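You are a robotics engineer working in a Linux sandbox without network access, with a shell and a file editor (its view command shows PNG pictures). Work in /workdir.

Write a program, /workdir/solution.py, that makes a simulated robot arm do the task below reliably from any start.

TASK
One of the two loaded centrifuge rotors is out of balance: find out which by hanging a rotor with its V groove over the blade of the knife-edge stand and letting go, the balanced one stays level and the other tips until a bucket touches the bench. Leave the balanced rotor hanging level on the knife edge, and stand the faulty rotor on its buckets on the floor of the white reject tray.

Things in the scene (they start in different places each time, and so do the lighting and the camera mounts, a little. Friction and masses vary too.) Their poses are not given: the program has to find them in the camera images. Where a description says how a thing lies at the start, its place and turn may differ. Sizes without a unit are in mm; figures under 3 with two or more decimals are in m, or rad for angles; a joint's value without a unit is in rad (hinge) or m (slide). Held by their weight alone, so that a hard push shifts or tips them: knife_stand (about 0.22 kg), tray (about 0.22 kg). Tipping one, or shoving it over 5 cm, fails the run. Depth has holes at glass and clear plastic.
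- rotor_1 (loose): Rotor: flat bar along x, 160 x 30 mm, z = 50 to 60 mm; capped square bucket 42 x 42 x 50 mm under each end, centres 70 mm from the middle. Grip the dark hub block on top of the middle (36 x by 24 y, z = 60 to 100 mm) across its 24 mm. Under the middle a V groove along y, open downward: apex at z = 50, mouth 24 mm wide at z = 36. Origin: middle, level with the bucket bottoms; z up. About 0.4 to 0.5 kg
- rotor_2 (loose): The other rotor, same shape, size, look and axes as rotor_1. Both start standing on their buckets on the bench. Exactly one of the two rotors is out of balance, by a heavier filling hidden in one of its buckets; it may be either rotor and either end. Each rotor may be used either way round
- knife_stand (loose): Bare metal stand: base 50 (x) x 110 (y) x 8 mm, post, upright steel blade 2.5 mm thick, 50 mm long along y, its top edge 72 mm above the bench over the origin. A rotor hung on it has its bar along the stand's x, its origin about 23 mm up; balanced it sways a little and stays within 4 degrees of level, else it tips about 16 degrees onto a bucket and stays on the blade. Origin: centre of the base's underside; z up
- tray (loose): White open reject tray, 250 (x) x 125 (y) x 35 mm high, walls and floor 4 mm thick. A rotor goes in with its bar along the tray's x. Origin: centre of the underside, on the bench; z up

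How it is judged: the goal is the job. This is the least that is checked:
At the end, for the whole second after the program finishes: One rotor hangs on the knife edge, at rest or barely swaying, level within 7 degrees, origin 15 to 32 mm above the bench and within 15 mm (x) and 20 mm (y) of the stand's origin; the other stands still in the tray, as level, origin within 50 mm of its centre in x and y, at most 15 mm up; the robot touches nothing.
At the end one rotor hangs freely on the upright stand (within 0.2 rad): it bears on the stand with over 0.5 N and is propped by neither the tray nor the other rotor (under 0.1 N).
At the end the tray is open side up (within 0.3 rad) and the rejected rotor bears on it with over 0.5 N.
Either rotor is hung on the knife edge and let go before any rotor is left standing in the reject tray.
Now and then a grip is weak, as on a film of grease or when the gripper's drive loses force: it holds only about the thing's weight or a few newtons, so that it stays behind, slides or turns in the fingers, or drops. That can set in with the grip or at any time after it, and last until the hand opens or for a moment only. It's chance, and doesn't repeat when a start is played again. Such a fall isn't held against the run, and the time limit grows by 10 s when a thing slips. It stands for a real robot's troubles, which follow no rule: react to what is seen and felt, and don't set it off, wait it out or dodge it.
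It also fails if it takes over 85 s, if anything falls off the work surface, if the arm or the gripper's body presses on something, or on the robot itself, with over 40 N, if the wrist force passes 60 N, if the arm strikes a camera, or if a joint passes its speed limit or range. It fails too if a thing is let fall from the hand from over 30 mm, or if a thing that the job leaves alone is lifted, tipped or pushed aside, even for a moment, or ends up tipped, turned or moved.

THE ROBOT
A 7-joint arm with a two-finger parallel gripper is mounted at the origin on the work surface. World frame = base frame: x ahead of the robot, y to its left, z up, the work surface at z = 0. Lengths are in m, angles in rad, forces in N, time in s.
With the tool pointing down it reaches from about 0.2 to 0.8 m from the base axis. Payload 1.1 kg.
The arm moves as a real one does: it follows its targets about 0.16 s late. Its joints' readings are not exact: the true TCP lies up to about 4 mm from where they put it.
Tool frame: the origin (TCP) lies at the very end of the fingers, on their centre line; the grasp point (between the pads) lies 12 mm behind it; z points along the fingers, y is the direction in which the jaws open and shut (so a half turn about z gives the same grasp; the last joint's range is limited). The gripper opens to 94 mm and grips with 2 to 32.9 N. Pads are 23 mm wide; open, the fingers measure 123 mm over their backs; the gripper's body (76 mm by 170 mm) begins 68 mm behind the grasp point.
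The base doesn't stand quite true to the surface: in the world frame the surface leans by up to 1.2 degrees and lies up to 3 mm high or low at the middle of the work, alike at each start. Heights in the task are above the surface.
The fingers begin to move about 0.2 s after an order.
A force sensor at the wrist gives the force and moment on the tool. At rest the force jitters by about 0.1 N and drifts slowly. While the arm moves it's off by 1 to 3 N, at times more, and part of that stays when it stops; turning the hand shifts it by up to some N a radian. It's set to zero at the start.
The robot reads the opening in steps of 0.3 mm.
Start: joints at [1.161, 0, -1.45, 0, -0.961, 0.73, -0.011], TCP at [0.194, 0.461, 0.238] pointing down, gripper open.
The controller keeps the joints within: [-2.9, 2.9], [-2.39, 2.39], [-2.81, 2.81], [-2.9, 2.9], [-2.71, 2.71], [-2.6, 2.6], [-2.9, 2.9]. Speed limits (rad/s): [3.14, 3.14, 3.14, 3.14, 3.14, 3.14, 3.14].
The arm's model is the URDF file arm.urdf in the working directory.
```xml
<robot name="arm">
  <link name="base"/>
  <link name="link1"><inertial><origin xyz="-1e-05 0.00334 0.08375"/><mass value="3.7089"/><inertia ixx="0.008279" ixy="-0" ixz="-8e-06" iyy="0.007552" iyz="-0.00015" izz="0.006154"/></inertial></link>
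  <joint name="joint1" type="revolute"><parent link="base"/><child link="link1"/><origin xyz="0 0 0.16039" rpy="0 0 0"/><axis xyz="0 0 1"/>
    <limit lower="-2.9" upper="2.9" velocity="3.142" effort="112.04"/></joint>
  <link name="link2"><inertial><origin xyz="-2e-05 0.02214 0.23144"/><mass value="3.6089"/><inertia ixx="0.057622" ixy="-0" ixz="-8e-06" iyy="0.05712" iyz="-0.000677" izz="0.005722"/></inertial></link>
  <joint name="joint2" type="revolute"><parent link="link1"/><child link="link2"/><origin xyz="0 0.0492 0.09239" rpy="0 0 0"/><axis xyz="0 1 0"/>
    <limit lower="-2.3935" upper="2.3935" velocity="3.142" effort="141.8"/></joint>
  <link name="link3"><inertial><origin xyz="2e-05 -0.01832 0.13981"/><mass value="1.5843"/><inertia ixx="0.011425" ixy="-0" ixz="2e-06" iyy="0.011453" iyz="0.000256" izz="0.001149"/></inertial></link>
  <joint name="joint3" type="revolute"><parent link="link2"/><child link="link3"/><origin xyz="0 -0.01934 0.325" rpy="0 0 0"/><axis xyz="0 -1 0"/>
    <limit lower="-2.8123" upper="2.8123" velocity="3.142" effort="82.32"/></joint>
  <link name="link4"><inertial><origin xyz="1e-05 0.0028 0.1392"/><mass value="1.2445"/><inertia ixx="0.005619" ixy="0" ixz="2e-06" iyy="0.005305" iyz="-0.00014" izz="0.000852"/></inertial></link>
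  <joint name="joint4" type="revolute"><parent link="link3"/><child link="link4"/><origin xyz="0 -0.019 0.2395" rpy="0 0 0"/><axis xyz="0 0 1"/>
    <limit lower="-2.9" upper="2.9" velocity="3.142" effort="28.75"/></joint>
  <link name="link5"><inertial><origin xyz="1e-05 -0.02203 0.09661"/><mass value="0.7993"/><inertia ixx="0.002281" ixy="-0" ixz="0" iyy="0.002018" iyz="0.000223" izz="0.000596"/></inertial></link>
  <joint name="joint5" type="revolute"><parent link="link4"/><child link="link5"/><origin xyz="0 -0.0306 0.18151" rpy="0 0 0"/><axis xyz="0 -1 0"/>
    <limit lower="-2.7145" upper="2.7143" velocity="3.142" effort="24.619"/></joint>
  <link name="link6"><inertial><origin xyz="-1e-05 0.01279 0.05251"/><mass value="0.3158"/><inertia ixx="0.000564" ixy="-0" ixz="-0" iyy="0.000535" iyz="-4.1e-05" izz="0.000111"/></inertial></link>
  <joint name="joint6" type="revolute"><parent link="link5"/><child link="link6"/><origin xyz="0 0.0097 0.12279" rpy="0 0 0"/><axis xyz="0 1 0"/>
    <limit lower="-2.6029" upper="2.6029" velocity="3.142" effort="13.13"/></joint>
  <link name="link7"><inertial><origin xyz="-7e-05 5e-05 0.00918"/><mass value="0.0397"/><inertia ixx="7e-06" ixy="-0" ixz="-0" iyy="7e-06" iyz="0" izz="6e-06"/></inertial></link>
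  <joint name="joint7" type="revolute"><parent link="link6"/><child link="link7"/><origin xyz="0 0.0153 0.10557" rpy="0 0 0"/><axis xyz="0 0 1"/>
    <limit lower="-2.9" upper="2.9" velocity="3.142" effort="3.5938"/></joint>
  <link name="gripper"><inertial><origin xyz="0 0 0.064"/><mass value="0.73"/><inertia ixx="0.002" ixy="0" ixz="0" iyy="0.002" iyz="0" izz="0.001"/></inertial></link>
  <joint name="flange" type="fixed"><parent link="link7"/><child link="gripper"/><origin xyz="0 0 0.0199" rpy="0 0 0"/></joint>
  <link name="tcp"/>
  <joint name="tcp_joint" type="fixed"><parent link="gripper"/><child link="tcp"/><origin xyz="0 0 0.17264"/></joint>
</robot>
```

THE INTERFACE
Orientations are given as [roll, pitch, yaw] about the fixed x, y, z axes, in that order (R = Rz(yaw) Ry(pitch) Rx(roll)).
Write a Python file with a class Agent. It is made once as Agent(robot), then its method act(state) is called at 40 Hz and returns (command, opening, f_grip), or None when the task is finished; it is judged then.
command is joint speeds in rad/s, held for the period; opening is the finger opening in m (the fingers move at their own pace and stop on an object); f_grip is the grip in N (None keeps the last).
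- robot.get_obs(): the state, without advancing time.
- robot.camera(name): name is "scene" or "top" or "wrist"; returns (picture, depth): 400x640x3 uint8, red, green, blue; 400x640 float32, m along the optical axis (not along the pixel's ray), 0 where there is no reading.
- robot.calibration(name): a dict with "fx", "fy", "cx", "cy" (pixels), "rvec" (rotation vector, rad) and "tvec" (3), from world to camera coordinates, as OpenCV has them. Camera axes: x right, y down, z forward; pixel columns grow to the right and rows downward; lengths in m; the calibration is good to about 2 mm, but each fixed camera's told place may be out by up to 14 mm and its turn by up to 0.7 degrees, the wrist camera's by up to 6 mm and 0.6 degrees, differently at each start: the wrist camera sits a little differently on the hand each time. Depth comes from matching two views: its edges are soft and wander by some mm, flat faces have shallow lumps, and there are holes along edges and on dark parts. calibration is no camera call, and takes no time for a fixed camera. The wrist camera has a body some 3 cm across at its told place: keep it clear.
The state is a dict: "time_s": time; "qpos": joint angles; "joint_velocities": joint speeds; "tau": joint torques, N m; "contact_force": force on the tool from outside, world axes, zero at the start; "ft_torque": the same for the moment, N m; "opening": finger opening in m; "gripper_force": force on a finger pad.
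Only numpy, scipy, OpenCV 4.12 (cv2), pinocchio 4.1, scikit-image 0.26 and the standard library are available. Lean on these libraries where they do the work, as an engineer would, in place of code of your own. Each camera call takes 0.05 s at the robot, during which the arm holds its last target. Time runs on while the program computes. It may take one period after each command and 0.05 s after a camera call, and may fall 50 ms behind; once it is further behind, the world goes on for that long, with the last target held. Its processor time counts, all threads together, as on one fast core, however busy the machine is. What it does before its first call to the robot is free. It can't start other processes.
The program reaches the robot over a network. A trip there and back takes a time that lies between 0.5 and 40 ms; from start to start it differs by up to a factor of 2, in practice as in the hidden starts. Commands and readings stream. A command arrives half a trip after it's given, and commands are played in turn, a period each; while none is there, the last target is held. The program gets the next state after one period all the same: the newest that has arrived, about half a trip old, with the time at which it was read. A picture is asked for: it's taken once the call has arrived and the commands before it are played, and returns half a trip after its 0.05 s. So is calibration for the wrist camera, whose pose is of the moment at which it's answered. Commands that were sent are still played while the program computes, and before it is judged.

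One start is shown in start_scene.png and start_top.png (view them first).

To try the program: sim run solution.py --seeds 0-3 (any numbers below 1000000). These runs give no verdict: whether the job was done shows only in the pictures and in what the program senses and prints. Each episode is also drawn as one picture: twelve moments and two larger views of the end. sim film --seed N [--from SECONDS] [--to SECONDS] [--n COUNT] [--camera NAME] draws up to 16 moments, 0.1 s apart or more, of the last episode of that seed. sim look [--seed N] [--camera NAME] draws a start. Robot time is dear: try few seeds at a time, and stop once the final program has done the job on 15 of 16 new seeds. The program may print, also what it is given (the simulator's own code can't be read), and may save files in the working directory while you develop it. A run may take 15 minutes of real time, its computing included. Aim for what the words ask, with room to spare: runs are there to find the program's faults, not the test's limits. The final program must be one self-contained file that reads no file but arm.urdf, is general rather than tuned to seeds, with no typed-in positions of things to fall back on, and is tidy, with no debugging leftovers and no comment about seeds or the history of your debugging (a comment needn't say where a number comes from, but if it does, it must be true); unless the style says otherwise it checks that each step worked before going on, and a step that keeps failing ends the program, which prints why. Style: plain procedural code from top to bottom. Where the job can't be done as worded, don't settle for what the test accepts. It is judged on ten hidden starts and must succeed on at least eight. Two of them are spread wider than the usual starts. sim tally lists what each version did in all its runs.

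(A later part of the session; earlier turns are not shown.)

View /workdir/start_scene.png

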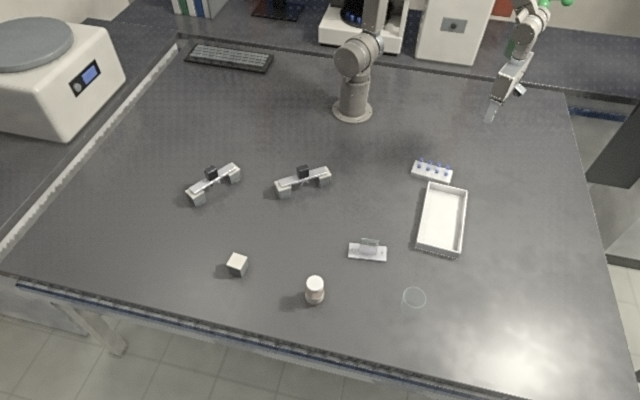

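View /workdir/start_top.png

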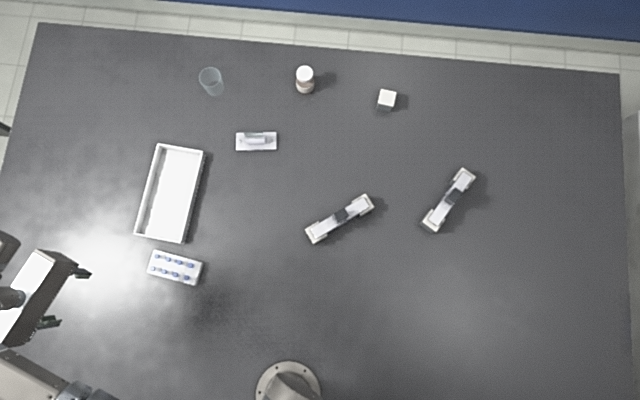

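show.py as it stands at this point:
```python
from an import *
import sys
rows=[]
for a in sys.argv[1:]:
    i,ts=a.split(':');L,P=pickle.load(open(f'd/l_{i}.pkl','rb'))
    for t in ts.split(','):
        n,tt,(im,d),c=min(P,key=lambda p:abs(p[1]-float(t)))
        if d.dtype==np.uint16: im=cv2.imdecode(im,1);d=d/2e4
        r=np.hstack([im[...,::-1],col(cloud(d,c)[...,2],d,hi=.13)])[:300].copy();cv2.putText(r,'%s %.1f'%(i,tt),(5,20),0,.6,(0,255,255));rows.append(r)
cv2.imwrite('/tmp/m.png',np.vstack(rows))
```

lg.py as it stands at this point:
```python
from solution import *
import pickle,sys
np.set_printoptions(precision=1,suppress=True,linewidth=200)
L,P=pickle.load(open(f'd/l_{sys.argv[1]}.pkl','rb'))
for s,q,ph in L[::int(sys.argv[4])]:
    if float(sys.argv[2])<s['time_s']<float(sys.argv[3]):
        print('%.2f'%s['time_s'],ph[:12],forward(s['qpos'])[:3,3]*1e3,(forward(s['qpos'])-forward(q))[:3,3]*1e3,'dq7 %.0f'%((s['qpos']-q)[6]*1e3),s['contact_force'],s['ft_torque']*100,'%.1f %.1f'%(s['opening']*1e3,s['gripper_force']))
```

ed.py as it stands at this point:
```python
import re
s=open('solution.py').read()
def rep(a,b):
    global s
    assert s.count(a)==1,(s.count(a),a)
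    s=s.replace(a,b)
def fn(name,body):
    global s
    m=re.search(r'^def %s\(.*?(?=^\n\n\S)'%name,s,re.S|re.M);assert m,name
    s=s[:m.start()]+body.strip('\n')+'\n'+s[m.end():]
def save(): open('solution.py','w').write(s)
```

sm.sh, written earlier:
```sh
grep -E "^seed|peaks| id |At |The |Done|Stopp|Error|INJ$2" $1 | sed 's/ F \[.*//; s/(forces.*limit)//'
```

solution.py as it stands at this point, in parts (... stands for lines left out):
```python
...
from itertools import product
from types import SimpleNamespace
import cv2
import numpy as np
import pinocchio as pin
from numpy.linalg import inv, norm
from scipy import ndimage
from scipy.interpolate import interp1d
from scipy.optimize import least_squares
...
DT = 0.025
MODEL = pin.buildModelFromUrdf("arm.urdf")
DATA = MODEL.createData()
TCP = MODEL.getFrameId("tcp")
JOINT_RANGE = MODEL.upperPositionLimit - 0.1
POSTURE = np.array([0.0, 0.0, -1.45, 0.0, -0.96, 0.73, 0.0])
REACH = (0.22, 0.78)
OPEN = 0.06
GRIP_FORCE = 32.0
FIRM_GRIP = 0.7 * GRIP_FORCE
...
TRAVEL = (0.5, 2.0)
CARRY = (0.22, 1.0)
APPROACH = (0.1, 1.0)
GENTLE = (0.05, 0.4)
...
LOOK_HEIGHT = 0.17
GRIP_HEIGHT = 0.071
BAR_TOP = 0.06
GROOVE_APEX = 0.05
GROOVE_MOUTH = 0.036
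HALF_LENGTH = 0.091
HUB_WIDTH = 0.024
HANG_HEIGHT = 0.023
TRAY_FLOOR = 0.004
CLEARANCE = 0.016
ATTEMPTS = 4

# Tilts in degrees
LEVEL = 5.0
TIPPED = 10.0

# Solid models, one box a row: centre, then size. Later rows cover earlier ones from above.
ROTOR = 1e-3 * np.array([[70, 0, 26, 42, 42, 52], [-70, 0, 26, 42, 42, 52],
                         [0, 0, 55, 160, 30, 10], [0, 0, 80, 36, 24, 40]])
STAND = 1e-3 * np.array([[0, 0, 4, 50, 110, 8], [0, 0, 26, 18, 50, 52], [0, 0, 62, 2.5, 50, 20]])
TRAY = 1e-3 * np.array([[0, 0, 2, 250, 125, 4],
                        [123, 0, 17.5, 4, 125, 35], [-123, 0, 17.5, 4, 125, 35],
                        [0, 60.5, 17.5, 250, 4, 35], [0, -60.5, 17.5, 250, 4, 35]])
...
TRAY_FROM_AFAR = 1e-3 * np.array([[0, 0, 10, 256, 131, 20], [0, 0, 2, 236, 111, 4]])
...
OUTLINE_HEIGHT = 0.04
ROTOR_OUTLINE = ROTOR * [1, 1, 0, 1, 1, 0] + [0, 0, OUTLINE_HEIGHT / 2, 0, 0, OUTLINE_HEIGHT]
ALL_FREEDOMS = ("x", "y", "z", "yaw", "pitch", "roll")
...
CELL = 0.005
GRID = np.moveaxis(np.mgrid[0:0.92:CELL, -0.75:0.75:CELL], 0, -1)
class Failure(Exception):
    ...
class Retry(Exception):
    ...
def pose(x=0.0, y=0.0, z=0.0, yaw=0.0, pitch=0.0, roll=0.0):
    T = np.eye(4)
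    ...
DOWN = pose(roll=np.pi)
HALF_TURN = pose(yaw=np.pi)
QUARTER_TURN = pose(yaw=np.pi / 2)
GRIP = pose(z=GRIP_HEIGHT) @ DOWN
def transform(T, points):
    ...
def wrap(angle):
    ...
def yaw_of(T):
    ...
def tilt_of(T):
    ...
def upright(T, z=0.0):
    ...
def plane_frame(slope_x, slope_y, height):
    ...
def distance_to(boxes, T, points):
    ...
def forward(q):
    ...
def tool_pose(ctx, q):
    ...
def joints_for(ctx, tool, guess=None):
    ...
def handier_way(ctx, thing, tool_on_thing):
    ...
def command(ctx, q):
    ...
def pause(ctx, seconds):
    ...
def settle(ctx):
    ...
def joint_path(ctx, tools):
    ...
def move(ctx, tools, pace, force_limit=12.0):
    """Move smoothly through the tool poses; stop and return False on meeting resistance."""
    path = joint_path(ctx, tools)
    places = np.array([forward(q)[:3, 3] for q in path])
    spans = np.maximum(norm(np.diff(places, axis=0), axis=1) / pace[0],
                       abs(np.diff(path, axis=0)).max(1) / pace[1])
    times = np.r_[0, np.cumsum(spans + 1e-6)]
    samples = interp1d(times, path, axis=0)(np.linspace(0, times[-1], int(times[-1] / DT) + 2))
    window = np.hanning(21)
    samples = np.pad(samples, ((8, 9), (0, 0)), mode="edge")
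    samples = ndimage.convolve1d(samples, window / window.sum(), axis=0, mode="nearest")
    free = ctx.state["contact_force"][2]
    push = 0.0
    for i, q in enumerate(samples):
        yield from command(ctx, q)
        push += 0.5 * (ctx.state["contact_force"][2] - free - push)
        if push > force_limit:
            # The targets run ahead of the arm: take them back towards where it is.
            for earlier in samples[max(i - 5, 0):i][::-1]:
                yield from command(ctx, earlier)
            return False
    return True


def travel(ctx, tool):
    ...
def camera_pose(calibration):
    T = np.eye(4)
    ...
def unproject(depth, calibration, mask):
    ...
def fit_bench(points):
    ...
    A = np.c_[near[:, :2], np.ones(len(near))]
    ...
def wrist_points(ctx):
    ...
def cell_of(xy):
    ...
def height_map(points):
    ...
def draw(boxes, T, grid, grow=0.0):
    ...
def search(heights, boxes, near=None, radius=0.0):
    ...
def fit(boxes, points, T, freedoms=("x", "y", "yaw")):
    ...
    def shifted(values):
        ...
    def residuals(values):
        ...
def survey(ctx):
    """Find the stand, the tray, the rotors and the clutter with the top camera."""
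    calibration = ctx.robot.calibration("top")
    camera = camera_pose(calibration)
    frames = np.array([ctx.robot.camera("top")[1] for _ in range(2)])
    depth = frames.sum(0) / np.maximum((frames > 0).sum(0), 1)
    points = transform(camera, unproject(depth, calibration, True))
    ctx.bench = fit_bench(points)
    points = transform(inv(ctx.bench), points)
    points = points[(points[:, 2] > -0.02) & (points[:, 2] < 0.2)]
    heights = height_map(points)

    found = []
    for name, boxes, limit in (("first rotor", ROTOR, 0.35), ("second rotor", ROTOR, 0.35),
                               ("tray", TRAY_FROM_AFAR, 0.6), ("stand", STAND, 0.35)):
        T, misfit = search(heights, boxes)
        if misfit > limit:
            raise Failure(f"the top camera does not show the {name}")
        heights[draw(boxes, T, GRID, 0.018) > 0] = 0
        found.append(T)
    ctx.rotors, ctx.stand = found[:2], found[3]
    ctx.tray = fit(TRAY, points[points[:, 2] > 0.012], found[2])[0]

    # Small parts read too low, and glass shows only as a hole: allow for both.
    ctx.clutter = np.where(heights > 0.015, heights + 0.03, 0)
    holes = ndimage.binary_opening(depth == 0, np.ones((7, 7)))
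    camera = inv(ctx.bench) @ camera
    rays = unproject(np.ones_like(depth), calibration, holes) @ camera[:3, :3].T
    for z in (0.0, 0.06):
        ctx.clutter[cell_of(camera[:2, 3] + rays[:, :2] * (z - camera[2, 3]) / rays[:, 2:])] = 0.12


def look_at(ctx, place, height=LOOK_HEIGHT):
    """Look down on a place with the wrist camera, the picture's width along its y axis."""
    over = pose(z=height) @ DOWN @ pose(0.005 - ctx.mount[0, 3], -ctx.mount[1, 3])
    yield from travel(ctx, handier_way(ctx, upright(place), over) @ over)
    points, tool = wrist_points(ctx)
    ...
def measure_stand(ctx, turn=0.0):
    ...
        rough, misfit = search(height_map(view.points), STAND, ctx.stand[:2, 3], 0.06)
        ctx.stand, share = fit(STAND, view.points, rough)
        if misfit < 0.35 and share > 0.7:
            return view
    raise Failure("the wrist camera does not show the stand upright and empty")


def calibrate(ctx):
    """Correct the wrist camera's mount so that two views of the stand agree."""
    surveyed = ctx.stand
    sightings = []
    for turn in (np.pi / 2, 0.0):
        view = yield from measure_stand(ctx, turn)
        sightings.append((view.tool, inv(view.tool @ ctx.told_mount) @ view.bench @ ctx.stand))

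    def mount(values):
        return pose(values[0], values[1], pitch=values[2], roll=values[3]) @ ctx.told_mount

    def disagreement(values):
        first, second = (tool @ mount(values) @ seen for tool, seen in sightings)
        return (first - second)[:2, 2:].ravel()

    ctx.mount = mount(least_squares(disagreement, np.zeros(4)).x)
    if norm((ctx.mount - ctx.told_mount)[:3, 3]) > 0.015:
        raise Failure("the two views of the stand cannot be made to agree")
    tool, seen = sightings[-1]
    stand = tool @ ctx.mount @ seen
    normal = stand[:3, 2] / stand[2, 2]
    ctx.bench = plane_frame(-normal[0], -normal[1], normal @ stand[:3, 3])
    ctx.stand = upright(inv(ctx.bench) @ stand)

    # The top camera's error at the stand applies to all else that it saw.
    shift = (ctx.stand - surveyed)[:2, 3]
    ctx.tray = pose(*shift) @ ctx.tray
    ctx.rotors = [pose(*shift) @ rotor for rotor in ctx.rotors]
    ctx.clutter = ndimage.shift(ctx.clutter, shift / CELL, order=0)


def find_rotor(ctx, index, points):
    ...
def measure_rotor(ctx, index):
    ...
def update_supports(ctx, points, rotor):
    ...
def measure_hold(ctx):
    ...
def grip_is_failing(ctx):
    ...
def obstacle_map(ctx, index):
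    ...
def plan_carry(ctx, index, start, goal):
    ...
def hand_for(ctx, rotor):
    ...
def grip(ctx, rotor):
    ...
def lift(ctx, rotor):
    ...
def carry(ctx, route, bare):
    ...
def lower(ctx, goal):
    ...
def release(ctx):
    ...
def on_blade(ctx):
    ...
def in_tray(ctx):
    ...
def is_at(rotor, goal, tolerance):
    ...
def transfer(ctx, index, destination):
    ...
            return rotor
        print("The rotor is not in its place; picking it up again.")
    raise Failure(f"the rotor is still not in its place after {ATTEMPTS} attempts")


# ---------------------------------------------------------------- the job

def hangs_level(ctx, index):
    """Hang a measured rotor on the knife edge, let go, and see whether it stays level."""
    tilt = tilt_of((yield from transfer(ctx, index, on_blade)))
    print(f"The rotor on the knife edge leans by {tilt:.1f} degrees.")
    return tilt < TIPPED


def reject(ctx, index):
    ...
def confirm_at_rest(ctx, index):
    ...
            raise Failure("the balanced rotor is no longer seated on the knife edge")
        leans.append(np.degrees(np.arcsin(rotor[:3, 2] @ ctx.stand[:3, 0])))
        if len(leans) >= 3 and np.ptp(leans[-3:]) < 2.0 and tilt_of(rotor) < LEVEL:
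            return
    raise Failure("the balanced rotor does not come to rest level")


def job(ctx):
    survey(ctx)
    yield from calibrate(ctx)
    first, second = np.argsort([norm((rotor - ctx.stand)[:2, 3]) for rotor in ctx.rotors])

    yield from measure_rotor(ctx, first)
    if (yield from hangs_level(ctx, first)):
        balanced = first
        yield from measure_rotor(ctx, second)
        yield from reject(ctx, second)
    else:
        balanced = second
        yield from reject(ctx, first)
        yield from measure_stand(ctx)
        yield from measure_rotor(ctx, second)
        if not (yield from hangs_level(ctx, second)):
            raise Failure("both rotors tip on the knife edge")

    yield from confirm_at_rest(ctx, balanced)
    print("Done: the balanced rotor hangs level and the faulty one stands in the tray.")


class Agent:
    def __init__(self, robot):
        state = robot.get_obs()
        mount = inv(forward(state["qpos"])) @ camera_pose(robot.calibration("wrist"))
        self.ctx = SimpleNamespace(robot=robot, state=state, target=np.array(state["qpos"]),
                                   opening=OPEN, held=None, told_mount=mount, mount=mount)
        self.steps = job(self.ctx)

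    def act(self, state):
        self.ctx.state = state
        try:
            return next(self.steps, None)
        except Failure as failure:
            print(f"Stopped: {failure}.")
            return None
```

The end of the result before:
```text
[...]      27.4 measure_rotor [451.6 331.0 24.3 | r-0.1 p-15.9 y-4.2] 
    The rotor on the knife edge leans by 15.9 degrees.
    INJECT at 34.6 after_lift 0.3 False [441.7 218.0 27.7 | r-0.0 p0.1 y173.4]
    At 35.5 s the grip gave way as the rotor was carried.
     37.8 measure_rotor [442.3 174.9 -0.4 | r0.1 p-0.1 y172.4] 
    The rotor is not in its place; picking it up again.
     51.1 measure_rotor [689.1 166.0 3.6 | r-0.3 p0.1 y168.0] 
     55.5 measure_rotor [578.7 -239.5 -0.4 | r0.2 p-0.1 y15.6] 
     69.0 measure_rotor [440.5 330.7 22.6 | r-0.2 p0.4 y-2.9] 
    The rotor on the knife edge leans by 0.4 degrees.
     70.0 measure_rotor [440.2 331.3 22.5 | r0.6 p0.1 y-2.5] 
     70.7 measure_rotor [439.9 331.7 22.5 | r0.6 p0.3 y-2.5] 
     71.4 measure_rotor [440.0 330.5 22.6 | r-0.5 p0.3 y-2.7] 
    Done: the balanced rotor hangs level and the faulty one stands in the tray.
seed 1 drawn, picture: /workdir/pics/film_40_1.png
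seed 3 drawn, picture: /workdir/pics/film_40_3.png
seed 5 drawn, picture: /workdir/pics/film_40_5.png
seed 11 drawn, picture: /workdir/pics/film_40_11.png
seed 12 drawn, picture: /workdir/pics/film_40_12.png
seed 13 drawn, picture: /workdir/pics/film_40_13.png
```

```bash
cd /workdir; python3 show.py 8040487:18,22 37108490:14.9; python3 lg.py 8040487 15 16 2
```

View /tmp/m.png

```text
15.07 after_lift [368.2 207.6 111.5] [ 0.3 -0.5  0.5] dq7 1 [-1.5 -2.5 -4.2] [-1.3  1.7  0.6] 23.8 32.0
15.12 after_lift [368.2 207.8 111.5] [ 0.1 -0.7 -0.3] dq7 2 [-1.2 -2.6 -4.1] [-2.5  1.3  0.2] 23.8 32.0
15.17 after_lift [368.3 207.9 111.6] [-0.6 -1.8 -2. ] dq7 7 [-1.3 -2.3 -4.1] [-3.  -0.5  0.5] 24.1 2.0
15.22 after_lift [368.3 208.  111.8] [-2.1 -4.1 -4.4] dq7 16 [-1.4 -2.8 -4.2] [-5.   3.   0.4] 24.1 2.0
15.27 after_lift [368.6 208.4 112.5] [-4.3 -7.7 -6.8] dq7 30 [-1.5 -2.8 -4.3] [-6.1  3.   0.5] 24.1 2.0
15.32 after_lift [369.2 209.5 114. ] [ -6.9 -12.2  -7.9] dq7 47 [-1.7 -2.6 -4.5] [-8.3  3.2  1.2] 24.1 2.0
15.37 after_lift [370.6 211.6 116.4] [ -9.6 -16.9  -6.6] dq7 66 [-0.8 -2.7 -0.2] [-5.5  2.8  0.1] 25.0 0.0
15.42 after_lift [373.3 215.4 119.6] [ -6.8 -13.1  -3.3] dq7 52 [-1.  -2.3 -0.4] [-6.3  2.4  0.6] 26.2 0.0
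15.47 after_lift [377.  220.6 122.6] [ 0.8 -1.1  0.7] dq7 4 [-1.1 -2.3 -0.4] [-4.6  1.6  1.5] 26.8 0.0
15.52 after_lift [380.5 225.5 124.2] [7.6 9.4 4.9] dq7 -33 [ 0.4 -1.   0.1] [ 7.5 -5.6  2.1] 26.8 0.0
15.57 after_lift [381.1 226.4 124.3] [ 8.3 10.4  5. ] dq7 -34 [-1.4 -3.2 -0.9] [-7.7  5.1  3.2] 27.1 0.0
15.62 after_lift [380.2 226.  124. ] [7.4 9.9 4.6] dq7 -24 [-0.4 -1.9  0. ] [-2.6 -0.5  0.9] 27.1 0.0
15.67 after_lift [377.8 224.5 122.9] [5.  8.5 3.6] dq7 -15 [-0.1 -1.6 -0. ] [0.3 2.2 0.3] 25.6 0.0
15.72 after_lift [375.6 222.6 121.8] [2.8 6.5 2.5] dq7 -9 [-0.6 -2.7 -0.7] [-3.7  2.4  0.8] 18.8 0.0
15.77 release [374.3 221.1 121.1] [1.5 5.  1.8] dq7 -5 [-0.6 -2.2 -0.7] [-3.6  2.2  0.1] 9.8 0.0
15.82 release [373.8 220.  120.8] [1.  3.9 1.4] dq7 -3 [-1.1 -2.4 -0.4] [-2.7  1.   0.9] 3.3 0.0
15.87 release [373.7 219.1 120.6] [0.9 3.1 1.3] dq7 -2 [-0.9 -2.3 -0.5] [-2.1  1.   1. ] 1.2 0.0
15.92 release [373.7 218.5 120.5] [0.9 2.4 1.2] dq7 -1 [-0.9 -2.3 -0.4] [-2.1  1.3  1.3] 0.6 0.0
15.97 release [373.6 218.  120.4] [0.8 1.9 1.1] dq7 -1 [-0.9 -2.6 -0.2] [-3.   0.2  0.8] 1.8 0.0
```

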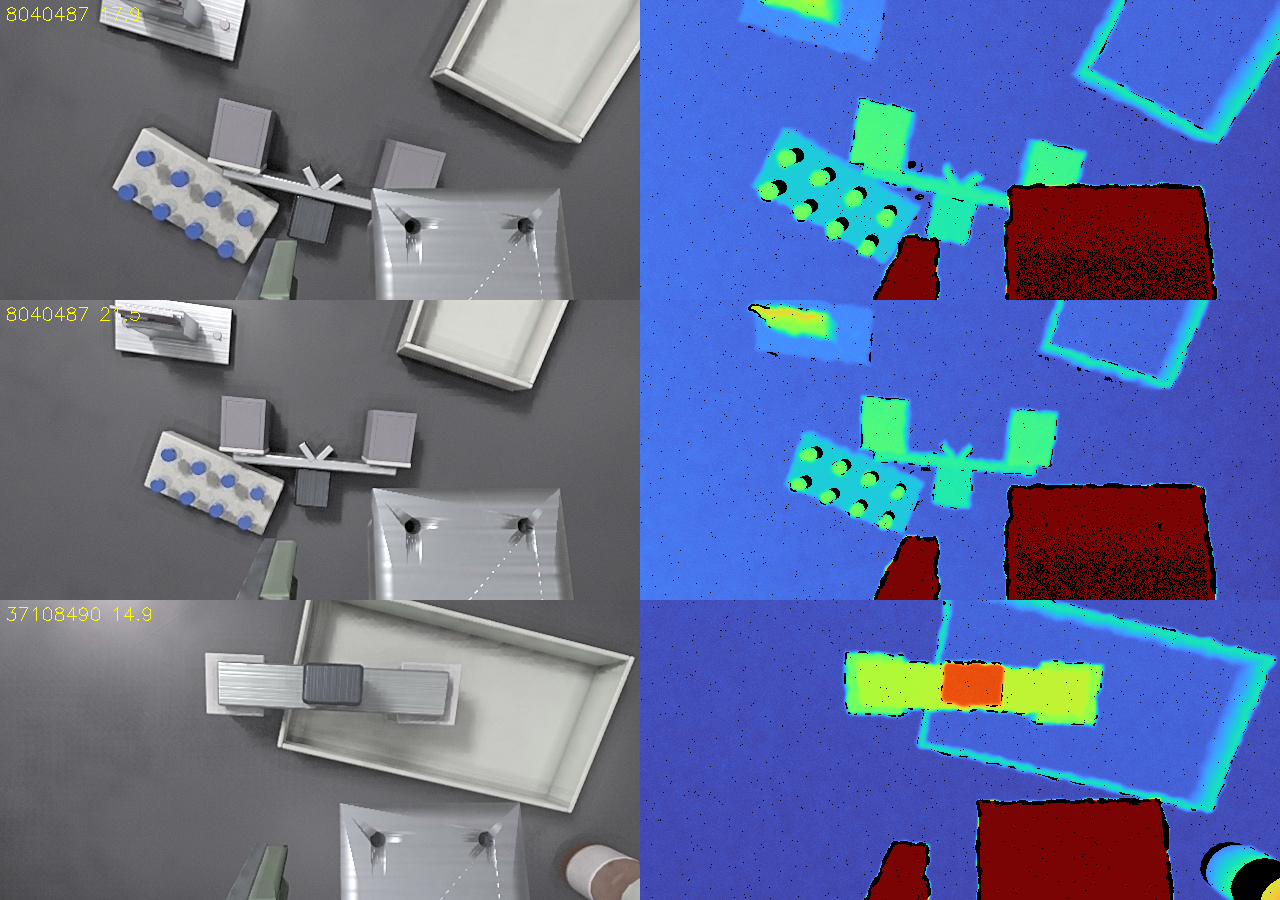

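```bash
cd /workdir; cat > e6.py <<'E'
from ed import *
rep('''            # The targets run ahead of the arm: take them back towards where it is.
            for earlier in samples[max(i - 5, 0):i][::-1]:''','''            # The targets run ahead of the arm: take them back a little, without a jolt.
            back = min(i, 5, round(0.012 / (pace[0] * DT)))
            for earlier in samples[i - back:i][::-1]:''')
fn('hangs_level','''
def steady_tilt(ctx, index):
    """Watch the hanging rotor until it has all but stopped swaying; return its tilt."""
    ups = [ctx.rotors[index][:3, 2]]
    for _ in range(12):
        rotor = yield from measure_rotor(ctx, index)
        ups.append(rotor[:3, 2])
        if len(ups) >= 3 and np.degrees(np.ptp(ups[-3:] @ ctx.stand[:3, 0])) < STEADY:
            return tilt_of(rotor)
    raise Failure("the rotor on the knife edge does not come to rest")


def hangs_level(ctx, index):
    """Hang a measured rotor on the knife edge, let go, and see whether it stays level."""
    for _ in range(2):
        yield from transfer(ctx, index, on_blade)
        tilt = yield from steady_tilt(ctx, index)
        print(f"The rotor on the knife edge leans by {tilt:.1f} degrees.")
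        if tilt < LEVEL or tilt > TIPPED:
            return tilt < LEVEL
    raise Failure("the rotor on the knife edge neither stays level nor tips")
''')
import ed,re
ed.s=re.sub(r'def confirm_at_rest.*?(?=def job)','',ed.s,flags=re.S)
rep('LEVEL = 5.0\n','STEADY = 2.0\nLEVEL = 5.0\n')
fn('job','''
def job(ctx):
    survey(ctx)
    yield from calibrate(ctx)
    first, second = np.argsort([norm((rotor - ctx.stand)[:2, 3]) for rotor in ctx.rotors])

    yield from measure_rotor(ctx, first)
    if (yield from hangs_level(ctx, first)):
        yield from measure_rotor(ctx, second)
        yield from reject(ctx, second)
        hanging = yield from measure_rotor(ctx, first)
        if tilt_of(hanging) > LEVEL or not is_at(hanging, *on_blade(ctx)):
            raise Failure("the balanced rotor no longer hangs level on the knife edge")
    else:
        yield from reject(ctx, first)
        yield from measure_stand(ctx)
        yield from measure_rotor(ctx, second)
        if not (yield from hangs_level(ctx, second)):
            raise Failure("both rotors tip on the knife edge")
    print("Done: the balanced rotor hangs level and the faulty one stands in the tray.")
''')
save()
E
python3 e6.py
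cat > fz.py <<'E'
import solution as S
from solution import *
import pickle,glob
o_=S.search
for f in sorted(glob.glob('d/p_*')):
    o=pickle.load(open(f,'rb'));out=[]
    def sr(h,b,*a):
        T,m=o_(h,b,*a);out.append(m)
        if b is STAND:
            h=h.copy();h[draw(b,T,GRID,.02)>0]=0;T2,m2=o_(h,b);out.extend([m2,*T2[:2,3]])
        return T,m
    S.search=sr
    ctx=SimpleNamespace(robot=SimpleNamespace(camera=lambda n:o['top'][0],calibration=lambda n:o['top'][1]));survey(ctx);print(np.round(out,2))
mount=inv(forward(o['st']['qpos']))@camera_pose(o['wrist'][1])
g=np.random.default_rng(0);bad=0;vm=0;zm=1;ts=[]
def rp():
    r=g.uniform(.27,.79);a=g.uniform(-1.2,1.2);return pose(r*np.cos(a),r*np.sin(a),0,g.uniform(-3.2,3.2))
for n in range(150):
    while 1:
        P=[rp() for _ in range(4)]
        if min(norm((a-b)[:2,3]) for i,a in enumerate(P) for b in P[:i])>.22:break
    c=SimpleNamespace(bench=plane_frame(0,.01,0),target=o['st']['qpos'].copy(),state=dict(o['st'],opening=.024),held=None,opening=0,stand=P[0],tray=P[1],rotors=P[2:],clutter=np.zeros(GRID.shape[:2],np.float32))
    def run(gen):
        global vm
        k=0
        for v,_,_ in gen: vm=max(vm,abs(v).max());k+=1
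        return k*DT
    over=pose(z=LOOK_HEIGHT)@DOWN@pose(.005-mount[0,3],-mount[1,3])
    try:
        for T in (P[0]@QUARTER_TURN,P[0],P[2]@QUARTER_TURN): run(travel(c,handier_way(c,T,over)@over))
        for R,D in ((P[2],on_blade),(P[0]@pose(z=.024,pitch=.28),in_tray)):
            R=handier_way(c,R,GRIP);run(travel(c,R@pose(z=.055)@GRIP));run(move(c,[R@GRIP],APPROACH));R=upright(R,R[2,3]+.018);run(move(c,[R@GRIP],GENTLE))
            G=handier_way(c,D(c)[0],GRIP);r,b=plan_carry(c,0,R,G);ts.append(run(move(c,[T@GRIP for T in r],CARRY)))
            run(travel(c,handier_way(c,upright(G)@QUARTER_TURN,over)@over))
    except Failure as e: bad+=1;print(e)
print(bad,vm,np.percentile(ts,[50,90,100]))
E
python3 fz.py
```

```text
[ 0.09  0.15  0.3   0.07  0.2   0.8  -0.23]
[0.05 0.11 0.28 0.1  0.47 0.32 0.35]
[0.05 0.12 0.19 0.08 0.4  0.28 0.34]
[ 0.08  0.09  0.2   0.08  0.38  0.06 -0.02]
[0.06 0.11 0.43 0.14 0.43 0.29 0.36]
[ 0.08  0.14  0.25  0.08  0.28  0.79 -0.14]
[ 0.06  0.11  0.21  0.07  0.37  0.07 -0.02]
[0.06 0.17 0.34 0.07 0.35 0.05 0.03]
[ 0.03  0.08  0.25  0.08  0.41  0.06 -0.03]
[0.06 0.11 0.24 0.09 0.35 0.07 0.04]
[ 0.08  0.15  0.24  0.12  0.36  0.83 -0.2 ]
[ 0.04  0.07  0.21  0.12  0.33  0.06 -0.02]
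the place [ 0.5  -0.59  0.15] is out of reach
the place [0.3 0.7] is out of reach
the place [ 0.59 -0.49] is out of reach
the place [0.56 0.51] is out of reach
the place [ 0.63 -0.48  0.15] is out of reach
the place [ 0.49 -0.62] is out of reach
the place [ 0.72 -0.32] is out of reach
7 1.9999249547898712 [3.575 5.2   7.425]
```

```bash
cd /workdir; cat > e7.py <<'E'
from ed import *
rep('''("tray", TRAY_FROM_AFAR, 0.6), ("stand", STAND, 0.35)):''','''("tray", TRAY_FROM_AFAR, 0.7)):''')
rep('''    ctx.rotors, ctx.stand = found[:2], found[3]
''','''    ctx.rotors = found[:2]
''')
rep('''"""Find the stand, the tray, the rotors and the clutter with the top camera."""''','''"""Find the rotors, tray and clutter with the top camera; return likely poses of the stand."""''')
rep('''/ rays[:, 2:])] = 0.12
''','''/ rays[:, 2:])] = 0.12

    candidates = []
    for _ in range(2):
        candidates.append(search(heights, STAND)[0])
        heights[draw(STAND, candidates[-1], GRID, 0.018) > 0] = 0
    return candidates
''')
fn('measure_stand','''
def measure_stand(ctx, candidates, turn=0.0):
    """Measure the stand at the first of the candidate poses that shows it; return that view."""
    for place in 2 * candidates:
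        view = yield from look_at(ctx, place @ pose(yaw=turn))
        rough, misfit = search(height_map(view.points), STAND, place[:2, 3], 0.06)
        stand, share = fit(STAND, view.points, rough)
        if misfit < 0.35 and share > 0.75:
            ctx.stand = stand
            return view
    raise Failure("the wrist camera does not show the stand upright and empty")
''')
rep('''def calibrate(ctx):''','''def calibrate(ctx, candidates):''')
rep('''    surveyed = ctx.stand
    sightings = []
    for turn in (np.pi / 2, 0.0):
        view = yield from measure_stand(ctx, turn)
''','''    sightings = []
    for turn in (np.pi / 2, 0.0):
        view = yield from measure_stand(ctx, [ctx.stand] if sightings else candidates, turn)
''')
rep('''    shift = (ctx.stand - surveyed)[:2, 3]
''','''    shift = min(((ctx.stand - place)[:2, 3] for place in candidates), key=norm)
''')
rep('''shift / CELL, order=0)
''','''shift / CELL, order=0)
    ctx.clutter[draw(STAND, ctx.stand, GRID, 0.012) > 0] = 0
''')
rep('''    survey(ctx)
    yield from calibrate(ctx)
''','''    stand_candidates = survey(ctx)
    yield from calibrate(ctx, stand_candidates)
''')
rep('measure_stand(ctx)\n','measure_stand(ctx, [ctx.stand])\n')
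rep('''    def __init__(self, robot):
        state = robot.get_obs()
        mount = inv(forward(state["qpos"])) @ camera_pose(robot.calibration("wrist"))
        self.ctx = SimpleNamespace(robot=robot, state=state, target=np.array(state["qpos"]),
                                   opening=OPEN, held=None, told_mount=mount, mount=mount)
''','''    def __init__(self, robot):
        state = robot.get_obs()
        mount = inv(forward(state["qpos"])) @ camera_pose(robot.calibration("wrist"))
        self.ctx = SimpleNamespace(
            robot=robot, state=state,
            target=np.array(state["qpos"]), opening=OPEN,  # as last commanded
            told_mount=mount, mount=mount,                 # wrist camera in the tool frame
            held=None,                                     # gripped rotor in the tool frame
            bench=None,                                    # bench frame in the world
            rotors=None, stand=None, tray=None, clutter=None)
''')
save()
E
python3 e7.py; rm d/l_*; cat solution.py dbg_tail.py > dbg.py
(cat dbg.py; echo '
_sv=survey
def survey(c): return _sv(c)[::-1]') > sw.py; sim run sw.py --seeds 2 > r4.txt; head -9 r4.txt; sh sm.sh r4.txt; awk 'length>100' solution.py; sed -n '/^def survey/,$p' solution.py
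```

```text
seed 2: ran (62.48 s, 3.04 s of it while the program computed)
  peaks (forces smoothed over 0.04 s; joint_speed as a share of its limit): {'wrist_N': 5.7, 'joint_speed': 0.64}
  printed:
    id 550484873
        search 0.0997    search 0.1381    search 0.2790    fit 0.7227    search 0.0671    search 0.2743 0.0 survey zmax 0 len 368  F [0. 0. 0.] g0.0 o93.9
        search 0.5969    fit 0.5759    search 0.0425    fit 0.9637 5.5 measure_stand  [536.2 41.1 0.0 | r0.0 p-0.0 y170.5] F [-0.4 -0.1  0.2] g0.0 o59.9
        search 0.0360    fit 0.9538 7.2 measure_stand  [530.8 44.0 0.0 | r0.0 p-0.0 y170.3] F [-1.8 -1.2  0.2] g0.0 o59.9
     7.2 calibrate  [-0.4 -3.8 -1.1 | r0.0 p-0.3 y-0.1] F [-1.8 -1.2  0.2] g0.0 o59.9
        search 0.1171    fit 0.9537 8.7 update_supports  [535.1 45.5 0.0 | r0.0 p-0.0 y170.3] F [-2.5 -0.  -0.4] g0.0 o59.9
seed 2: ran (62.48 s, 3.04 s of it while the program computed)
  peaks : {'wrist_N': 5.7, 'joint_speed': 0.64}
    id 550484873
    At 14.5 s the grip gave way as the rotor was lifted.
    The rotor is not in its place; picking it up again.
    The rotor on the knife edge leans by 15.8 degrees.
    The rotor on the knife edge leans by 0.8 degrees.
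    Done: the balanced rotor hangs level and the faulty one stands in the tray.
seed 2 drawn, picture: /workdir/pics/film_41_2.png
def survey(ctx):
    """Find the rotors, tray and clutter with the top camera; return likely poses of the stand."""
    calibration = ctx.robot.calibration("top")
    camera = camera_pose(calibration)
    frames = np.array([ctx.robot.camera("top")[1] for _ in range(2)])
    depth = frames.sum(0) / np.maximum((frames > 0).sum(0), 1)
    points = transform(camera, unproject(depth, calibration, True))
    ctx.bench = fit_bench(points)
    points = transform(inv(ctx.bench), points)
    points = points[(points[:, 2] > -0.02) & (points[:, 2] < 0.2)]
    heights = height_map(points)

    found = []
    for name, boxes, limit in (("first rotor", ROTOR, 0.35), ("second rotor", ROTOR, 0.35),
                               ("tray", TRAY_FROM_AFAR, 0.7)):
        T, misfit = search(heights, boxes)
        if misfit > limit:
            raise Failure(f"the top camera does not show the {name}")
        heights[draw(boxes, T, GRID, 0.018) > 0] = 0
        found.append(T)
    ctx.rotors = found[:2]
    ctx.tray = fit(TRAY, points[points[:, 2] > 0.012], found[2])[0]

    # Small parts read too low, and glass shows only as a hole: allow for both.
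    ctx.clutter = np.where(heights > 0.015, heights + 0.03, 0)
    holes = ndimage.binary_opening(depth == 0, np.ones((7, 7)))
    camera = inv(ctx.bench) @ camera
    rays = unproject(np.ones_like(depth), calibration, holes) @ camera[:3, :3].T
    for z in (0.0, 0.06):
        ctx.clutter[cell_of(camera[:2, 3] + rays[:, :2] * (z - camera[2, 3]) / rays[:, 2:])] = 0.12

    candidates = []
    for _ in range(2):
        candidates.append(search(heights, STAND)[0])
        heights[draw(STAND, candidates[-1], GRID, 0.018) > 0] = 0
    return candidates


def look_at(ctx, place, height=LOOK_HEIGHT):
    """Look down on a place with the wrist camera, the picture's width along its y axis."""
    over = pose(z=height) @ DOWN @ pose(0.005 - ctx.mount[0, 3], -ctx.mount[1, 3])
    yield from travel(ctx, handier_way(ctx, upright(place), over) @ over)
    points, tool = wrist_points(ctx)
    points = transform(tool, points)
    on_tray = (abs(transform(inv(ctx.tray), points)[:, :2]) < TRAY[0, 3:5] / 2 + 0.015).all(1)
    bench = fit_bench(points[~on_tray])
    points = transform(inv(bench), points)
    return SimpleNamespace(points=points[points[:, 2] < 0.14], tool=tool, bench=bench)


def measure_stand(ctx, candidates, turn=0.0):
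    """Measure the stand at the first of the candidate poses that shows it; return that view."""
    for place in 2 * candidates:
        view = yield from look_at(ctx, place @ pose(yaw=turn))
        rough, misfit = search(height_map(view.points), STAND, place[:2, 3], 0.06)
        stand, share = fit(STAND, view.points, rough)
        if misfit < 0.35 and share > 0.75:
            ctx.stand = stand
            return view
    raise Failure("the wrist camera does not show the stand upright and empty")


def calibrate(ctx, candidates):
    """Correct the wrist camera's mount so that two views of the stand agree."""
    sightings = []
    for turn in (np.pi / 2, 0.0):
        view = yield from measure_stand(ctx, [ctx.stand] if sightings else candidates, turn)
        sightings.append((view.tool, inv(view.tool @ ctx.told_mount) @ view.bench @ ctx.stand))

    def mount(values):
        return pose(values[0], values[1], pitch=values[2], roll=values[3]) @ ctx.told_mount

    def disagreement(values):
        first, second = (tool @ mount(values) @ seen for tool, seen in sightings)
        return (first - second)[:2, 2:].ravel()

    ctx.mount = mount(least_squares(disagreement, np.zeros(4)).x)
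    if norm((ctx.mount - ctx.told_mount)[:3, 3]) > 0.015:
        raise Failure("the two views of the stand cannot be made to agree")
    tool, seen = sightings[-1]
    stand = tool @ ctx.mount @ seen
    normal = stand[:3, 2] / stand[2, 2]
    ctx.bench = plane_frame(-normal[0], -normal[1], normal @ stand[:3, 3])
    ctx.stand = upright(inv(ctx.bench) @ stand)

    # The top camera's error at the stand applies to all else that it saw.
    shift = min(((ctx.stand - place)[:2, 3] for place in candidates), key=norm)
    ctx.tray = pose(*shift) @ ctx.tray
    ctx.rotors = [pose(*shift) @ rotor for rotor in ctx.rotors]
    ctx.clutter = ndimage.shift(ctx.clutter, shift / CELL, order=0)
    ctx.clutter[draw(STAND, ctx.stand, GRID, 0.012) > 0] = 0


def find_rotor(ctx, index, points):
    """A rotor's pose in a view, and the share of the nearby points that bear it out."""
    expected = ctx.rotors[index]
    ours = points[:, 2] > np.maximum(ctx.clutter[cell_of(points[:, :2])], 0.012)
    for boxes, T, margin in ((ROTOR, ctx.rotors[1 - index], 0.012),
                             (STAND, ctx.stand, 0.004), (TRAY, ctx.tray, 0.008)):
        ours[ours] = distance_to(boxes, T, points[ours]) > margin
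    outline = height_map(np.c_[points[:, :2], np.minimum(points[:, 2], OUTLINE_HEIGHT) * ours])
    rough = search(outline, ROTOR_OUTLINE, expected[:2, 3], 0.12)[0]

    local = transform(inv(rough), points[ours])
    arms = [local[(abs(local[:, 0] - x) < 0.015) & (abs(local[:, 1]) < 0.012), 2]
            for x in (-0.055, 0.055)]
    if min(map(len, arms)) < 10:
        return rough, 0.0
    left, right = map(np.median, arms)
    bar = pose(z=(left + right) / 2, pitch=np.arctan((left - right) / 0.11))
    return fit(ROTOR, points[ours], rough @ bar @ pose(z=-BAR_TOP), ALL_FREEDOMS)


def measure_rotor(ctx, index):
    """Measure a rotor near where it was last known to be, and the stand or tray under it."""
    for attempt in range(ATTEMPTS):
        place = upright(ctx.rotors[index])
        view = yield from look_at(ctx, place @ QUARTER_TURN, LOOK_HEIGHT + 0.02 * attempt)
        rotor, share = find_rotor(ctx, index, view.points)
        ctx.rotors[index] = rotor
        offset = inv(place) @ upright(rotor)
        in_full_view = abs(offset[1, 3]) + HALF_LENGTH * abs(offset[1, 0]) < 0.04
        if share > 0.85 and in_full_view:
            update_supports(ctx, view.points, rotor)
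            return rotor
    raise Failure("the wrist camera does not show the rotor upright")


def update_supports(ctx, points, rotor):
    """Refit the stand or the tray if it shows beside the rotor, as it may have been nudged."""
    points = points[points[:, 2] > 0.006]
    points = points[distance_to(ROTOR, rotor, points) > 0.012]
    if norm((ctx.stand - rotor)[:2, 3]) < 0.05:
        stand, share = fit(STAND, points, ctx.stand)
        if share > 0.6:
            ctx.stand = stand
    if norm((ctx.tray - rotor)[:2, 3]) < 0.1:
        tray, share = fit(TRAY, points[points[:, 2] > 0.012], ctx.tray)
        if share > 0.6:
            ctx.tray = tray


def measure_hold(ctx):
    """Update the rotor's pose in the hand from the bar's end, if the wrist camera sees it."""
    points = transform(GRIP, wrist_points(ctx)[0])
    strip = points[(abs(points[:, 1]) < 0.009) & (abs(points[:, 2] - BAR_TOP) < 0.05)][:, ::2]
    bar = strip[(strip[:, 0] > -0.068) & (strip[:, 0] < -0.03)]
    if len(bar) < 50:
        return
    slope, height = least_squares(lambda line: np.polyval(line, bar[:, 0]) - bar[:, 1],
                                  [0, np.median(bar[:, 1])], loss="cauchy", f_scale=0.001).x
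    top = pose(z=height, pitch=-np.arctan(slope))
    along, above = ((strip - top[:3:2, 3]) @ top[:3:2, :3:2]).T
    end = np.percentile(along[abs(above) < 0.015], 1)
    rotor = top @ pose(x=end + HALF_LENGTH, z=-BAR_TOP)
    ctx.held = inv(GRIP) @ rotor


def grip_is_failing(ctx):
    """Look whether the rotor has slid or turned in the fingers, or the grip has weakened."""
    measure_hold(ctx)
    shift = GRIP @ ctx.held
    return shift[2, 3] < -0.008 or tilt_of(shift) > LEVEL or ctx.state["gripper_force"] < FIRM_GRIP


# ---------------------------------------------------------------- carrying

def obstacle_map(ctx, index):
    """Heights of all that the given rotor must clear, widened by its half width and a margin."""
    grow = 0.034
    maps = [draw(box[None], T, GRID, grow) for boxes, T in ((STAND, ctx.stand), (TRAY, ctx.tray))
            for box in boxes]
    other = ctx.rotors[1 - index]
    maps.append(draw(ROTOR + [0, 0, other[2, 3], 0, 0, 0], other, GRID, grow + 0.01))
    disc = cv2.getStructuringElement(cv2.MORPH_ELLIPSE, (21, 21))
    return np.max(maps + [cv2.dilate(ctx.clutter, disc)], axis=0)


def plan_carry(ctx, index, start, goal):
    """Rotor poses from start to above goal along a short, low curve that goes around things.

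    Also returns, for each pose, whether there is only bare bench beneath it.
    """
    first, last = ctx.target, joints_for(ctx, goal @ GRIP)
    turn = (last[0] - first[0]) - (last[6] - first[6])
    turn += wrap(yaw_of(goal) - yaw_of(start) - turn)

    s = np.linspace(0, 1, 60)
    bezier = np.c_[(1 - s) ** 3, 3 * s * (1 - s) ** 2, 3 * s ** 2 * (1 - s), s ** 3]
    handles = [np.zeros(2)] + [length * np.array([np.cos(angle), np.sin(angle)])
                               for length in (0.12, 0.26, 0.42)
                               for angle in np.arange(8) * np.pi / 4]
    a, b = start[:2, 3], goal[:2, 3]
    curves = bezier @ np.array([[a, a + u, b + v, b] for u, v in product(handles, handles)])
    strides = norm(np.gradient(curves, axis=1), axis=2)
    radii = norm(curves, axis=2)
    bearings = np.arctan2(curves[..., 1], curves[..., 0])
    overreach = np.maximum(np.maximum(REACH[0] + 0.06 - radii, radii - REACH[1]), 0).max(1)

    obstacles = obstacle_map(ctx, index)
    stations = np.linspace(-0.075, 0.075, 7)
    underside = np.where(abs(stations) > 0.06, 0.0, GROOVE_MOUTH)
    plans = []
    for begin, end in ((0.0, 0.5), (0.15, 0.85), (0.5, 1.0)):
        yaws = yaw_of(start) + turn * np.clip((s - begin) / (end - begin), 0, 1)
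        bars = stations[:, None] * np.c_[np.cos(yaws), np.sin(yaws)][:, None]
        needed = (obstacles[cell_of(curves[:, :, None] + bars)] - underside).max(2)
        twist = first[6] + (bearings - bearings[:, :1]) - (yaws - yaws[0])
        costs = (strides * (1 + 120 * needed)).sum(1) + 3 * needed.max(1)
        costs += 100 * (overreach + (abs(twist).max(1) > JOINT_RANGE[6] - 0.15))
        best = costs.argmin()
        plans.append((costs[best], curves[best], yaws, needed[best], strides[best]))
    _, curve, yaws, needed, stride = min(plans, key=lambda plan: plan[0])

    # Ramp up to each obstacle in good time, and down again after it.
    along = np.cumsum(stride + HALF_LENGTH * abs(np.gradient(yaws)))
    away = np.maximum(abs(along[:, None] - along) - 0.02, 0)
    heights = np.maximum((needed - away).max(1), goal[2, 3] - away[-1]) + CLEARANCE
    heights = np.maximum(heights, start[2, 3] - 0.2 * away[0])
    return [pose(*xy, z, yaw) for xy, z, yaw in zip(curve, heights, yaws)], needed < 0.001


def hand_for(ctx, rotor):
    """Tool pose, square to a rotor pose, that puts the held rotor's groove where that has it."""
    apex = np.array([0, 0, GROOVE_APEX])
    return rotor @ pose(*(apex - transform(GRIP @ ctx.held, apex))) @ GRIP


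def grip(ctx, rotor):
    """Close the fingers on a rotor's hub; return its pose the way round that it is held."""
    rotor = handier_way(ctx, rotor, GRIP)
    above = rotor @ pose(z=0.055) @ GRIP
    yield from travel(ctx, above)
    if not (yield from move(ctx, [rotor @ GRIP], APPROACH, 6.0)):
        raise Retry("the fingers met something on the way to the hub")
    ctx.empty_force = yield from pause(ctx, 0.2)
    ctx.opening = 0.0
    for _ in range(60):
        yield from command(ctx, ctx.target)
        if ctx.state["opening"] < HUB_WIDTH + 0.003:
            break
    yield from pause(ctx, 0.15)
    if abs(ctx.state["opening"] - HUB_WIDTH) > 0.003:
        raise Retry("the fingers did not close on the hub")
    if ctx.state["gripper_force"] < FIRM_GRIP:
        raise Retry("the fingers closed with too little force")
    ctx.held = inv(GRIP)
    return rotor


def lift(ctx, rotor):
    """Raise the rotor a little, check that it came along, and level it."""
    raised = pose(z=0.018) @ rotor
    yield from move(ctx, [raised @ GRIP], GENTLE)
    weight = ctx.empty_force - (yield from pause(ctx, 0.25))
    if grip_is_failing(ctx) or weight < 2.5:
        yield from lower(ctx, rotor)
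        raise Retry("the grip gave way as the rotor was lifted")
    apex = pose(z=GROOVE_APEX)
    level = pose(*(raised @ apex)[:3, 3], yaw_of(rotor)) @ inv(apex)
    if tilt_of(rotor) > LEVEL:
        yield from move(ctx, [level @ GRIP], GENTLE)
    return level


def carry(ctx, route, bare):
    """Follow the route, and put the rotor down on bare bench if the grip gives way.

    The grip is looked at before leaving the bare bench, at the end, and if the load lightens.
    """
    last = len(route) - 1
    last_bare = np.flatnonzero(bare).max(initial=0)
    here = 0
    for _ in range(2 + ATTEMPTS):
        stop = last_bare if here < last_bare else last
        tools = [hand_for(ctx, T) for T in route[here:stop + 1]]
        if (yield from move(ctx, tools, CARRY, 2.8)):
            here = stop
        else:
            now = tool_pose(ctx, ctx.target)
            here += np.argmin([norm((tool - now)[:2, 3]) for tool in tools])
        yield from settle(ctx)
        if grip_is_failing(ctx) and bare[here]:
            yield from lower(ctx, upright(route[here]))
            raise Retry("the grip gave way as the rotor was carried")
        if here == last:
            return
    raise Failure("the rotor keeps catching on something on the way")


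def lower(ctx, goal):
    """Lower the rotor to the goal, by feel at the end, until its weight is off the hand."""
    seat = hand_for(ctx, goal)
    height = (tool_pose(ctx, ctx.target) - seat)[2, 3]
    by_feel = 0.005 + HALF_LENGTH * abs(ctx.held[2, 0])
    if height > by_feel:
        yield from move(ctx, [pose(z=height) @ seat, pose(z=by_feel) @ seat], GENTLE, 3.0)
    tool = tool_pose(ctx, ctx.target)
    resting = 0
    for _ in range(240):
        load = ctx.empty_force - ctx.state["contact_force"][2]
        resting = resting + 1 if load < 1.0 else 0
        if resting >= 5 or tool[2, 3] < seat[2, 3] - 0.015:
            break
        tool[2, 3] -= np.clip(0.002 * load, -0.01, 0.01) * DT
        q = joints_for(ctx, tool, ctx.target)
        yield from command(ctx, ctx.target if q is None else q)
    if not resting:
        raise Failure("nothing takes the rotor's weight where it should rest")


def release(ctx):
    """Open the fingers."""
    ctx.held = None
    ctx.opening = OPEN
    for _ in range(80):
        yield from command(ctx, ctx.target)
        if ctx.state["opening"] > OPEN - 0.01:
            return
    raise Failure("the fingers do not open")


def on_blade(ctx):
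    """A hung rotor's pose, and how far from there its groove may be in x, y and z."""
    return upright(ctx.stand, HANG_HEIGHT), (0.007, 0.01, 0.002)


def in_tray(ctx):
    """A rejected rotor's pose, and how far from there its groove may be in x, y and z."""
    return upright(ctx.tray, TRAY_FLOOR), (0.03, 0.03, 0.005)


def is_at(rotor, goal, tolerance):
    apex = [0, 0, GROOVE_APEX]
    return (abs(transform(inv(goal) @ rotor, apex) - apex) < tolerance).all()


def transfer(ctx, index, destination):
    """Move a measured rotor to a destination, let go, and return its pose as seen there."""
    for _ in range(ATTEMPTS):
        try:
            rotor = yield from grip(ctx, ctx.rotors[index])
            raised = yield from lift(ctx, rotor)
            goal = handier_way(ctx, destination(ctx)[0], GRIP)
            yield from carry(ctx, *plan_carry(ctx, index, raised, goal))
            yield from lower(ctx, goal)
        except Retry as mishap:
            print(f"At {ctx.state['time_s']:.1f} s {mishap}.")
            left_at = tool_pose(ctx, ctx.state["qpos"]) @ inv(GRIP)
            ctx.rotors[index] = upright(left_at)
        else:
            ctx.rotors[index] = goal
        yield from release(ctx)
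        rotor = yield from measure_rotor(ctx, index)
        if is_at(rotor, *destination(ctx)):
            return rotor
        print("The rotor is not in its place; picking it up again.")
    raise Failure(f"the rotor is still not in its place after {ATTEMPTS} attempts")


# ---------------------------------------------------------------- the job

def steady_tilt(ctx, index):
    """Watch the hanging rotor until it has all but stopped swaying; return its tilt."""
    ups = [ctx.rotors[index][:3, 2]]
    for _ in range(12):
        rotor = yield from measure_rotor(ctx, index)
        ups.append(rotor[:3, 2])
        if len(ups) >= 3 and np.degrees(np.ptp(ups[-3:] @ ctx.stand[:3, 0])) < STEADY:
            return tilt_of(rotor)
    raise Failure("the rotor on the knife edge does not come to rest")


def hangs_level(ctx, index):
    """Hang a measured rotor on the knife edge, let go, and see whether it stays level."""
    for _ in range(2):
        yield from transfer(ctx, index, on_blade)
        tilt = yield from steady_tilt(ctx, index)
        print(f"The rotor on the knife edge leans by {tilt:.1f} degrees.")
        if tilt < LEVEL or tilt > TIPPED:
            return tilt < LEVEL
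    raise Failure("the rotor on the knife edge neither stays level nor tips")


def reject(ctx, index):
    """Stand a measured rotor in the tray."""
    if tilt_of((yield from transfer(ctx, index, in_tray))) > LEVEL:
        raise Failure("the rejected rotor does not stand level in the tray")


def job(ctx):
    stand_candidates = survey(ctx)
    yield from calibrate(ctx, stand_candidates)
    first, second = np.argsort([norm((rotor - ctx.stand)[:2, 3]) for rotor in ctx.rotors])

    yield from measure_rotor(ctx, first)
    if (yield from hangs_level(ctx, first)):
        yield from measure_rotor(ctx, second)
        yield from reject(ctx, second)
        hanging = yield from measure_rotor(ctx, first)
        if tilt_of(hanging) > LEVEL or not is_at(hanging, *on_blade(ctx)):
            raise Failure("the balanced rotor no longer hangs level on the knife edge")
    else:
        yield from reject(ctx, first)
        yield from measure_stand(ctx, [ctx.stand])
        yield from measure_rotor(ctx, second)
        if not (yield from hangs_level(ctx, second)):
            raise Failure("both rotors tip on the knife edge")
    print("Done: the balanced rotor hangs level and the faulty one stands in the tray.")


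class Agent:
    def __init__(self, robot):
        state = robot.get_obs()
        mount = inv(forward(state["qpos"])) @ camera_pose(robot.calibration("wrist"))
        self.ctx = SimpleNamespace(
            robot=robot, state=state,
            target=np.array(state["qpos"]), opening=OPEN,  # as last commanded
            told_mount=mount, mount=mount,                 # wrist camera in the tool frame
            held=None,                                     # gripped rotor in the tool frame
            bench=None,                                    # bench frame in the world
            rotors=None, stand=None, tray=None, clutter=None)
        self.steps = job(self.ctx)

    def act(self, state):
        self.ctx.state = state
        try:
            return next(self.steps, None)
        except Failure as failure:
            print(f"Stopped: {failure}.")
            return None
```

```bash
cd /workdir; grep -m2 measure_hold r4.txt; cat > e8.py <<'E'
from ed import *
rep('''ROTOR, 0.35), ("second rotor", ROTOR, 0.35)''','''ROTOR, 0.45), ("second rotor", ROTOR, 0.45)''')
rep('''            bench=None, ''','''            empty_force=0.0,                               # upward wrist force before gripping
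            bench=None, ''')
save()
E
python3 e8.py; sim run solution.py --seeds 100-107 | sed 's/(forces.*limit)//'
```

```text
     13.5 measure_hold  [2.7 -0.0 -16.4 | r-0.0 p-0.3 y0.0] F [-1.2 -0.7 -3.4] g32.0 o23.8
     21.5 measure_hold  [2.9 -0.0 0.8 | r0.0 p0.0 y0.0] F [-0.6 -0.6 -4.9] g31.9 o23.8
seed 100: ran (52.12 s, 2.71 s of it while the program computed)
  peaks : {'wrist_N': 5.96, 'joint_speed': 0.64}
  printed:
    The rotor on the knife edge leans by 15.9 degrees.
    The rotor on the knife edge leans by 0.5 degrees.
    Done: the balanced rotor hangs level and the faulty one stands in the tray.
seed 101: ran (59.78 s, 2.72 s of it while the program computed)
  peaks : {'wrist_N': 5.69, 'joint_speed': 0.64}
  printed:
    The rotor on the knife edge leans by 15.9 degrees.
    The rotor on the knife edge leans by 0.1 degrees.
    Done: the balanced rotor hangs level and the faulty one stands in the tray.
seed 102: ran (51.04 s, 2.63 s of it while the program computed)
  peaks : {'wrist_N': 5.13, 'joint_speed': 0.63}
  printed:
    The rotor on the knife edge leans by 15.8 degrees.
    The rotor on the knife edge leans by 0.4 degrees.
    Done: the balanced rotor hangs level and the faulty one stands in the tray.
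seed 103: ran (39.64 s, 2.39 s of it while the program computed)
  peaks : {'wrist_N': 5.2, 'joint_speed': 0.64}
  printed:
    The rotor on the knife edge leans by 0.4 degrees.
    Done: the balanced rotor hangs level and the faulty one stands in the tray.
seed 104: ran (55.06 s, 2.65 s of it while the program computed)
  peaks : {'wrist_N': 5.83, 'joint_speed': 0.64}
  printed:
    The rotor on the knife edge leans by 15.8 degrees.
    The rotor on the knife edge leans by 0.3 degrees.
    Done: the balanced rotor hangs level and the faulty one stands in the tray.
seed 105: ran (54.03 s, 2.78 s of it while the program computed)
  peaks : {'wrist_N': 5.81, 'joint_speed': 0.64}
  printed:
    The rotor on the knife edge leans by 15.8 degrees.
    The rotor on the knife edge leans by 0.6 degrees.
    Done: the balanced rotor hangs level and the faulty one stands in the tray.
seed 106: ran (58.51 s, 2.85 s of it while the program computed)
  peaks : {'wrist_N': 5.56, 'joint_speed': 0.64}
  printed:
    The rotor on the knife edge leans by 15.9 degrees.
    The rotor on the knife edge leans by 0.9 degrees.
    Done: the balanced rotor hangs level and the faulty one stands in the tray.
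seed 107: ran (54.86 s, 2.5 s of it while the program computed)
  peaks : {'wrist_N': 5.98, 'joint_speed': 0.64}
  printed:
    The rotor on the knife edge leans by 15.8 degrees.
    The rotor on the knife edge leans by 0.6 degrees.
    Done: the balanced rotor hangs level and the faulty one stands in the tray.
seed 100 drawn, picture: /workdir/pics/film_49_100.png
seed 101 drawn, picture: /workdir/pics/film_49_101.png
seed 102 drawn, picture: /workdir/pics/film_49_102.png
seed 103 drawn, picture: /workdir/pics/film_49_103.png
seed 104 drawn, picture: /workdir/pics/film_49_104.png
seed 105 drawn, picture: /workdir/pics/film_49_105.png
seed 106 drawn, picture: /workdir/pics/film_49_106.png
seed 107 drawn, picture: /workdir/pics/film_49_107.png
8 run
```

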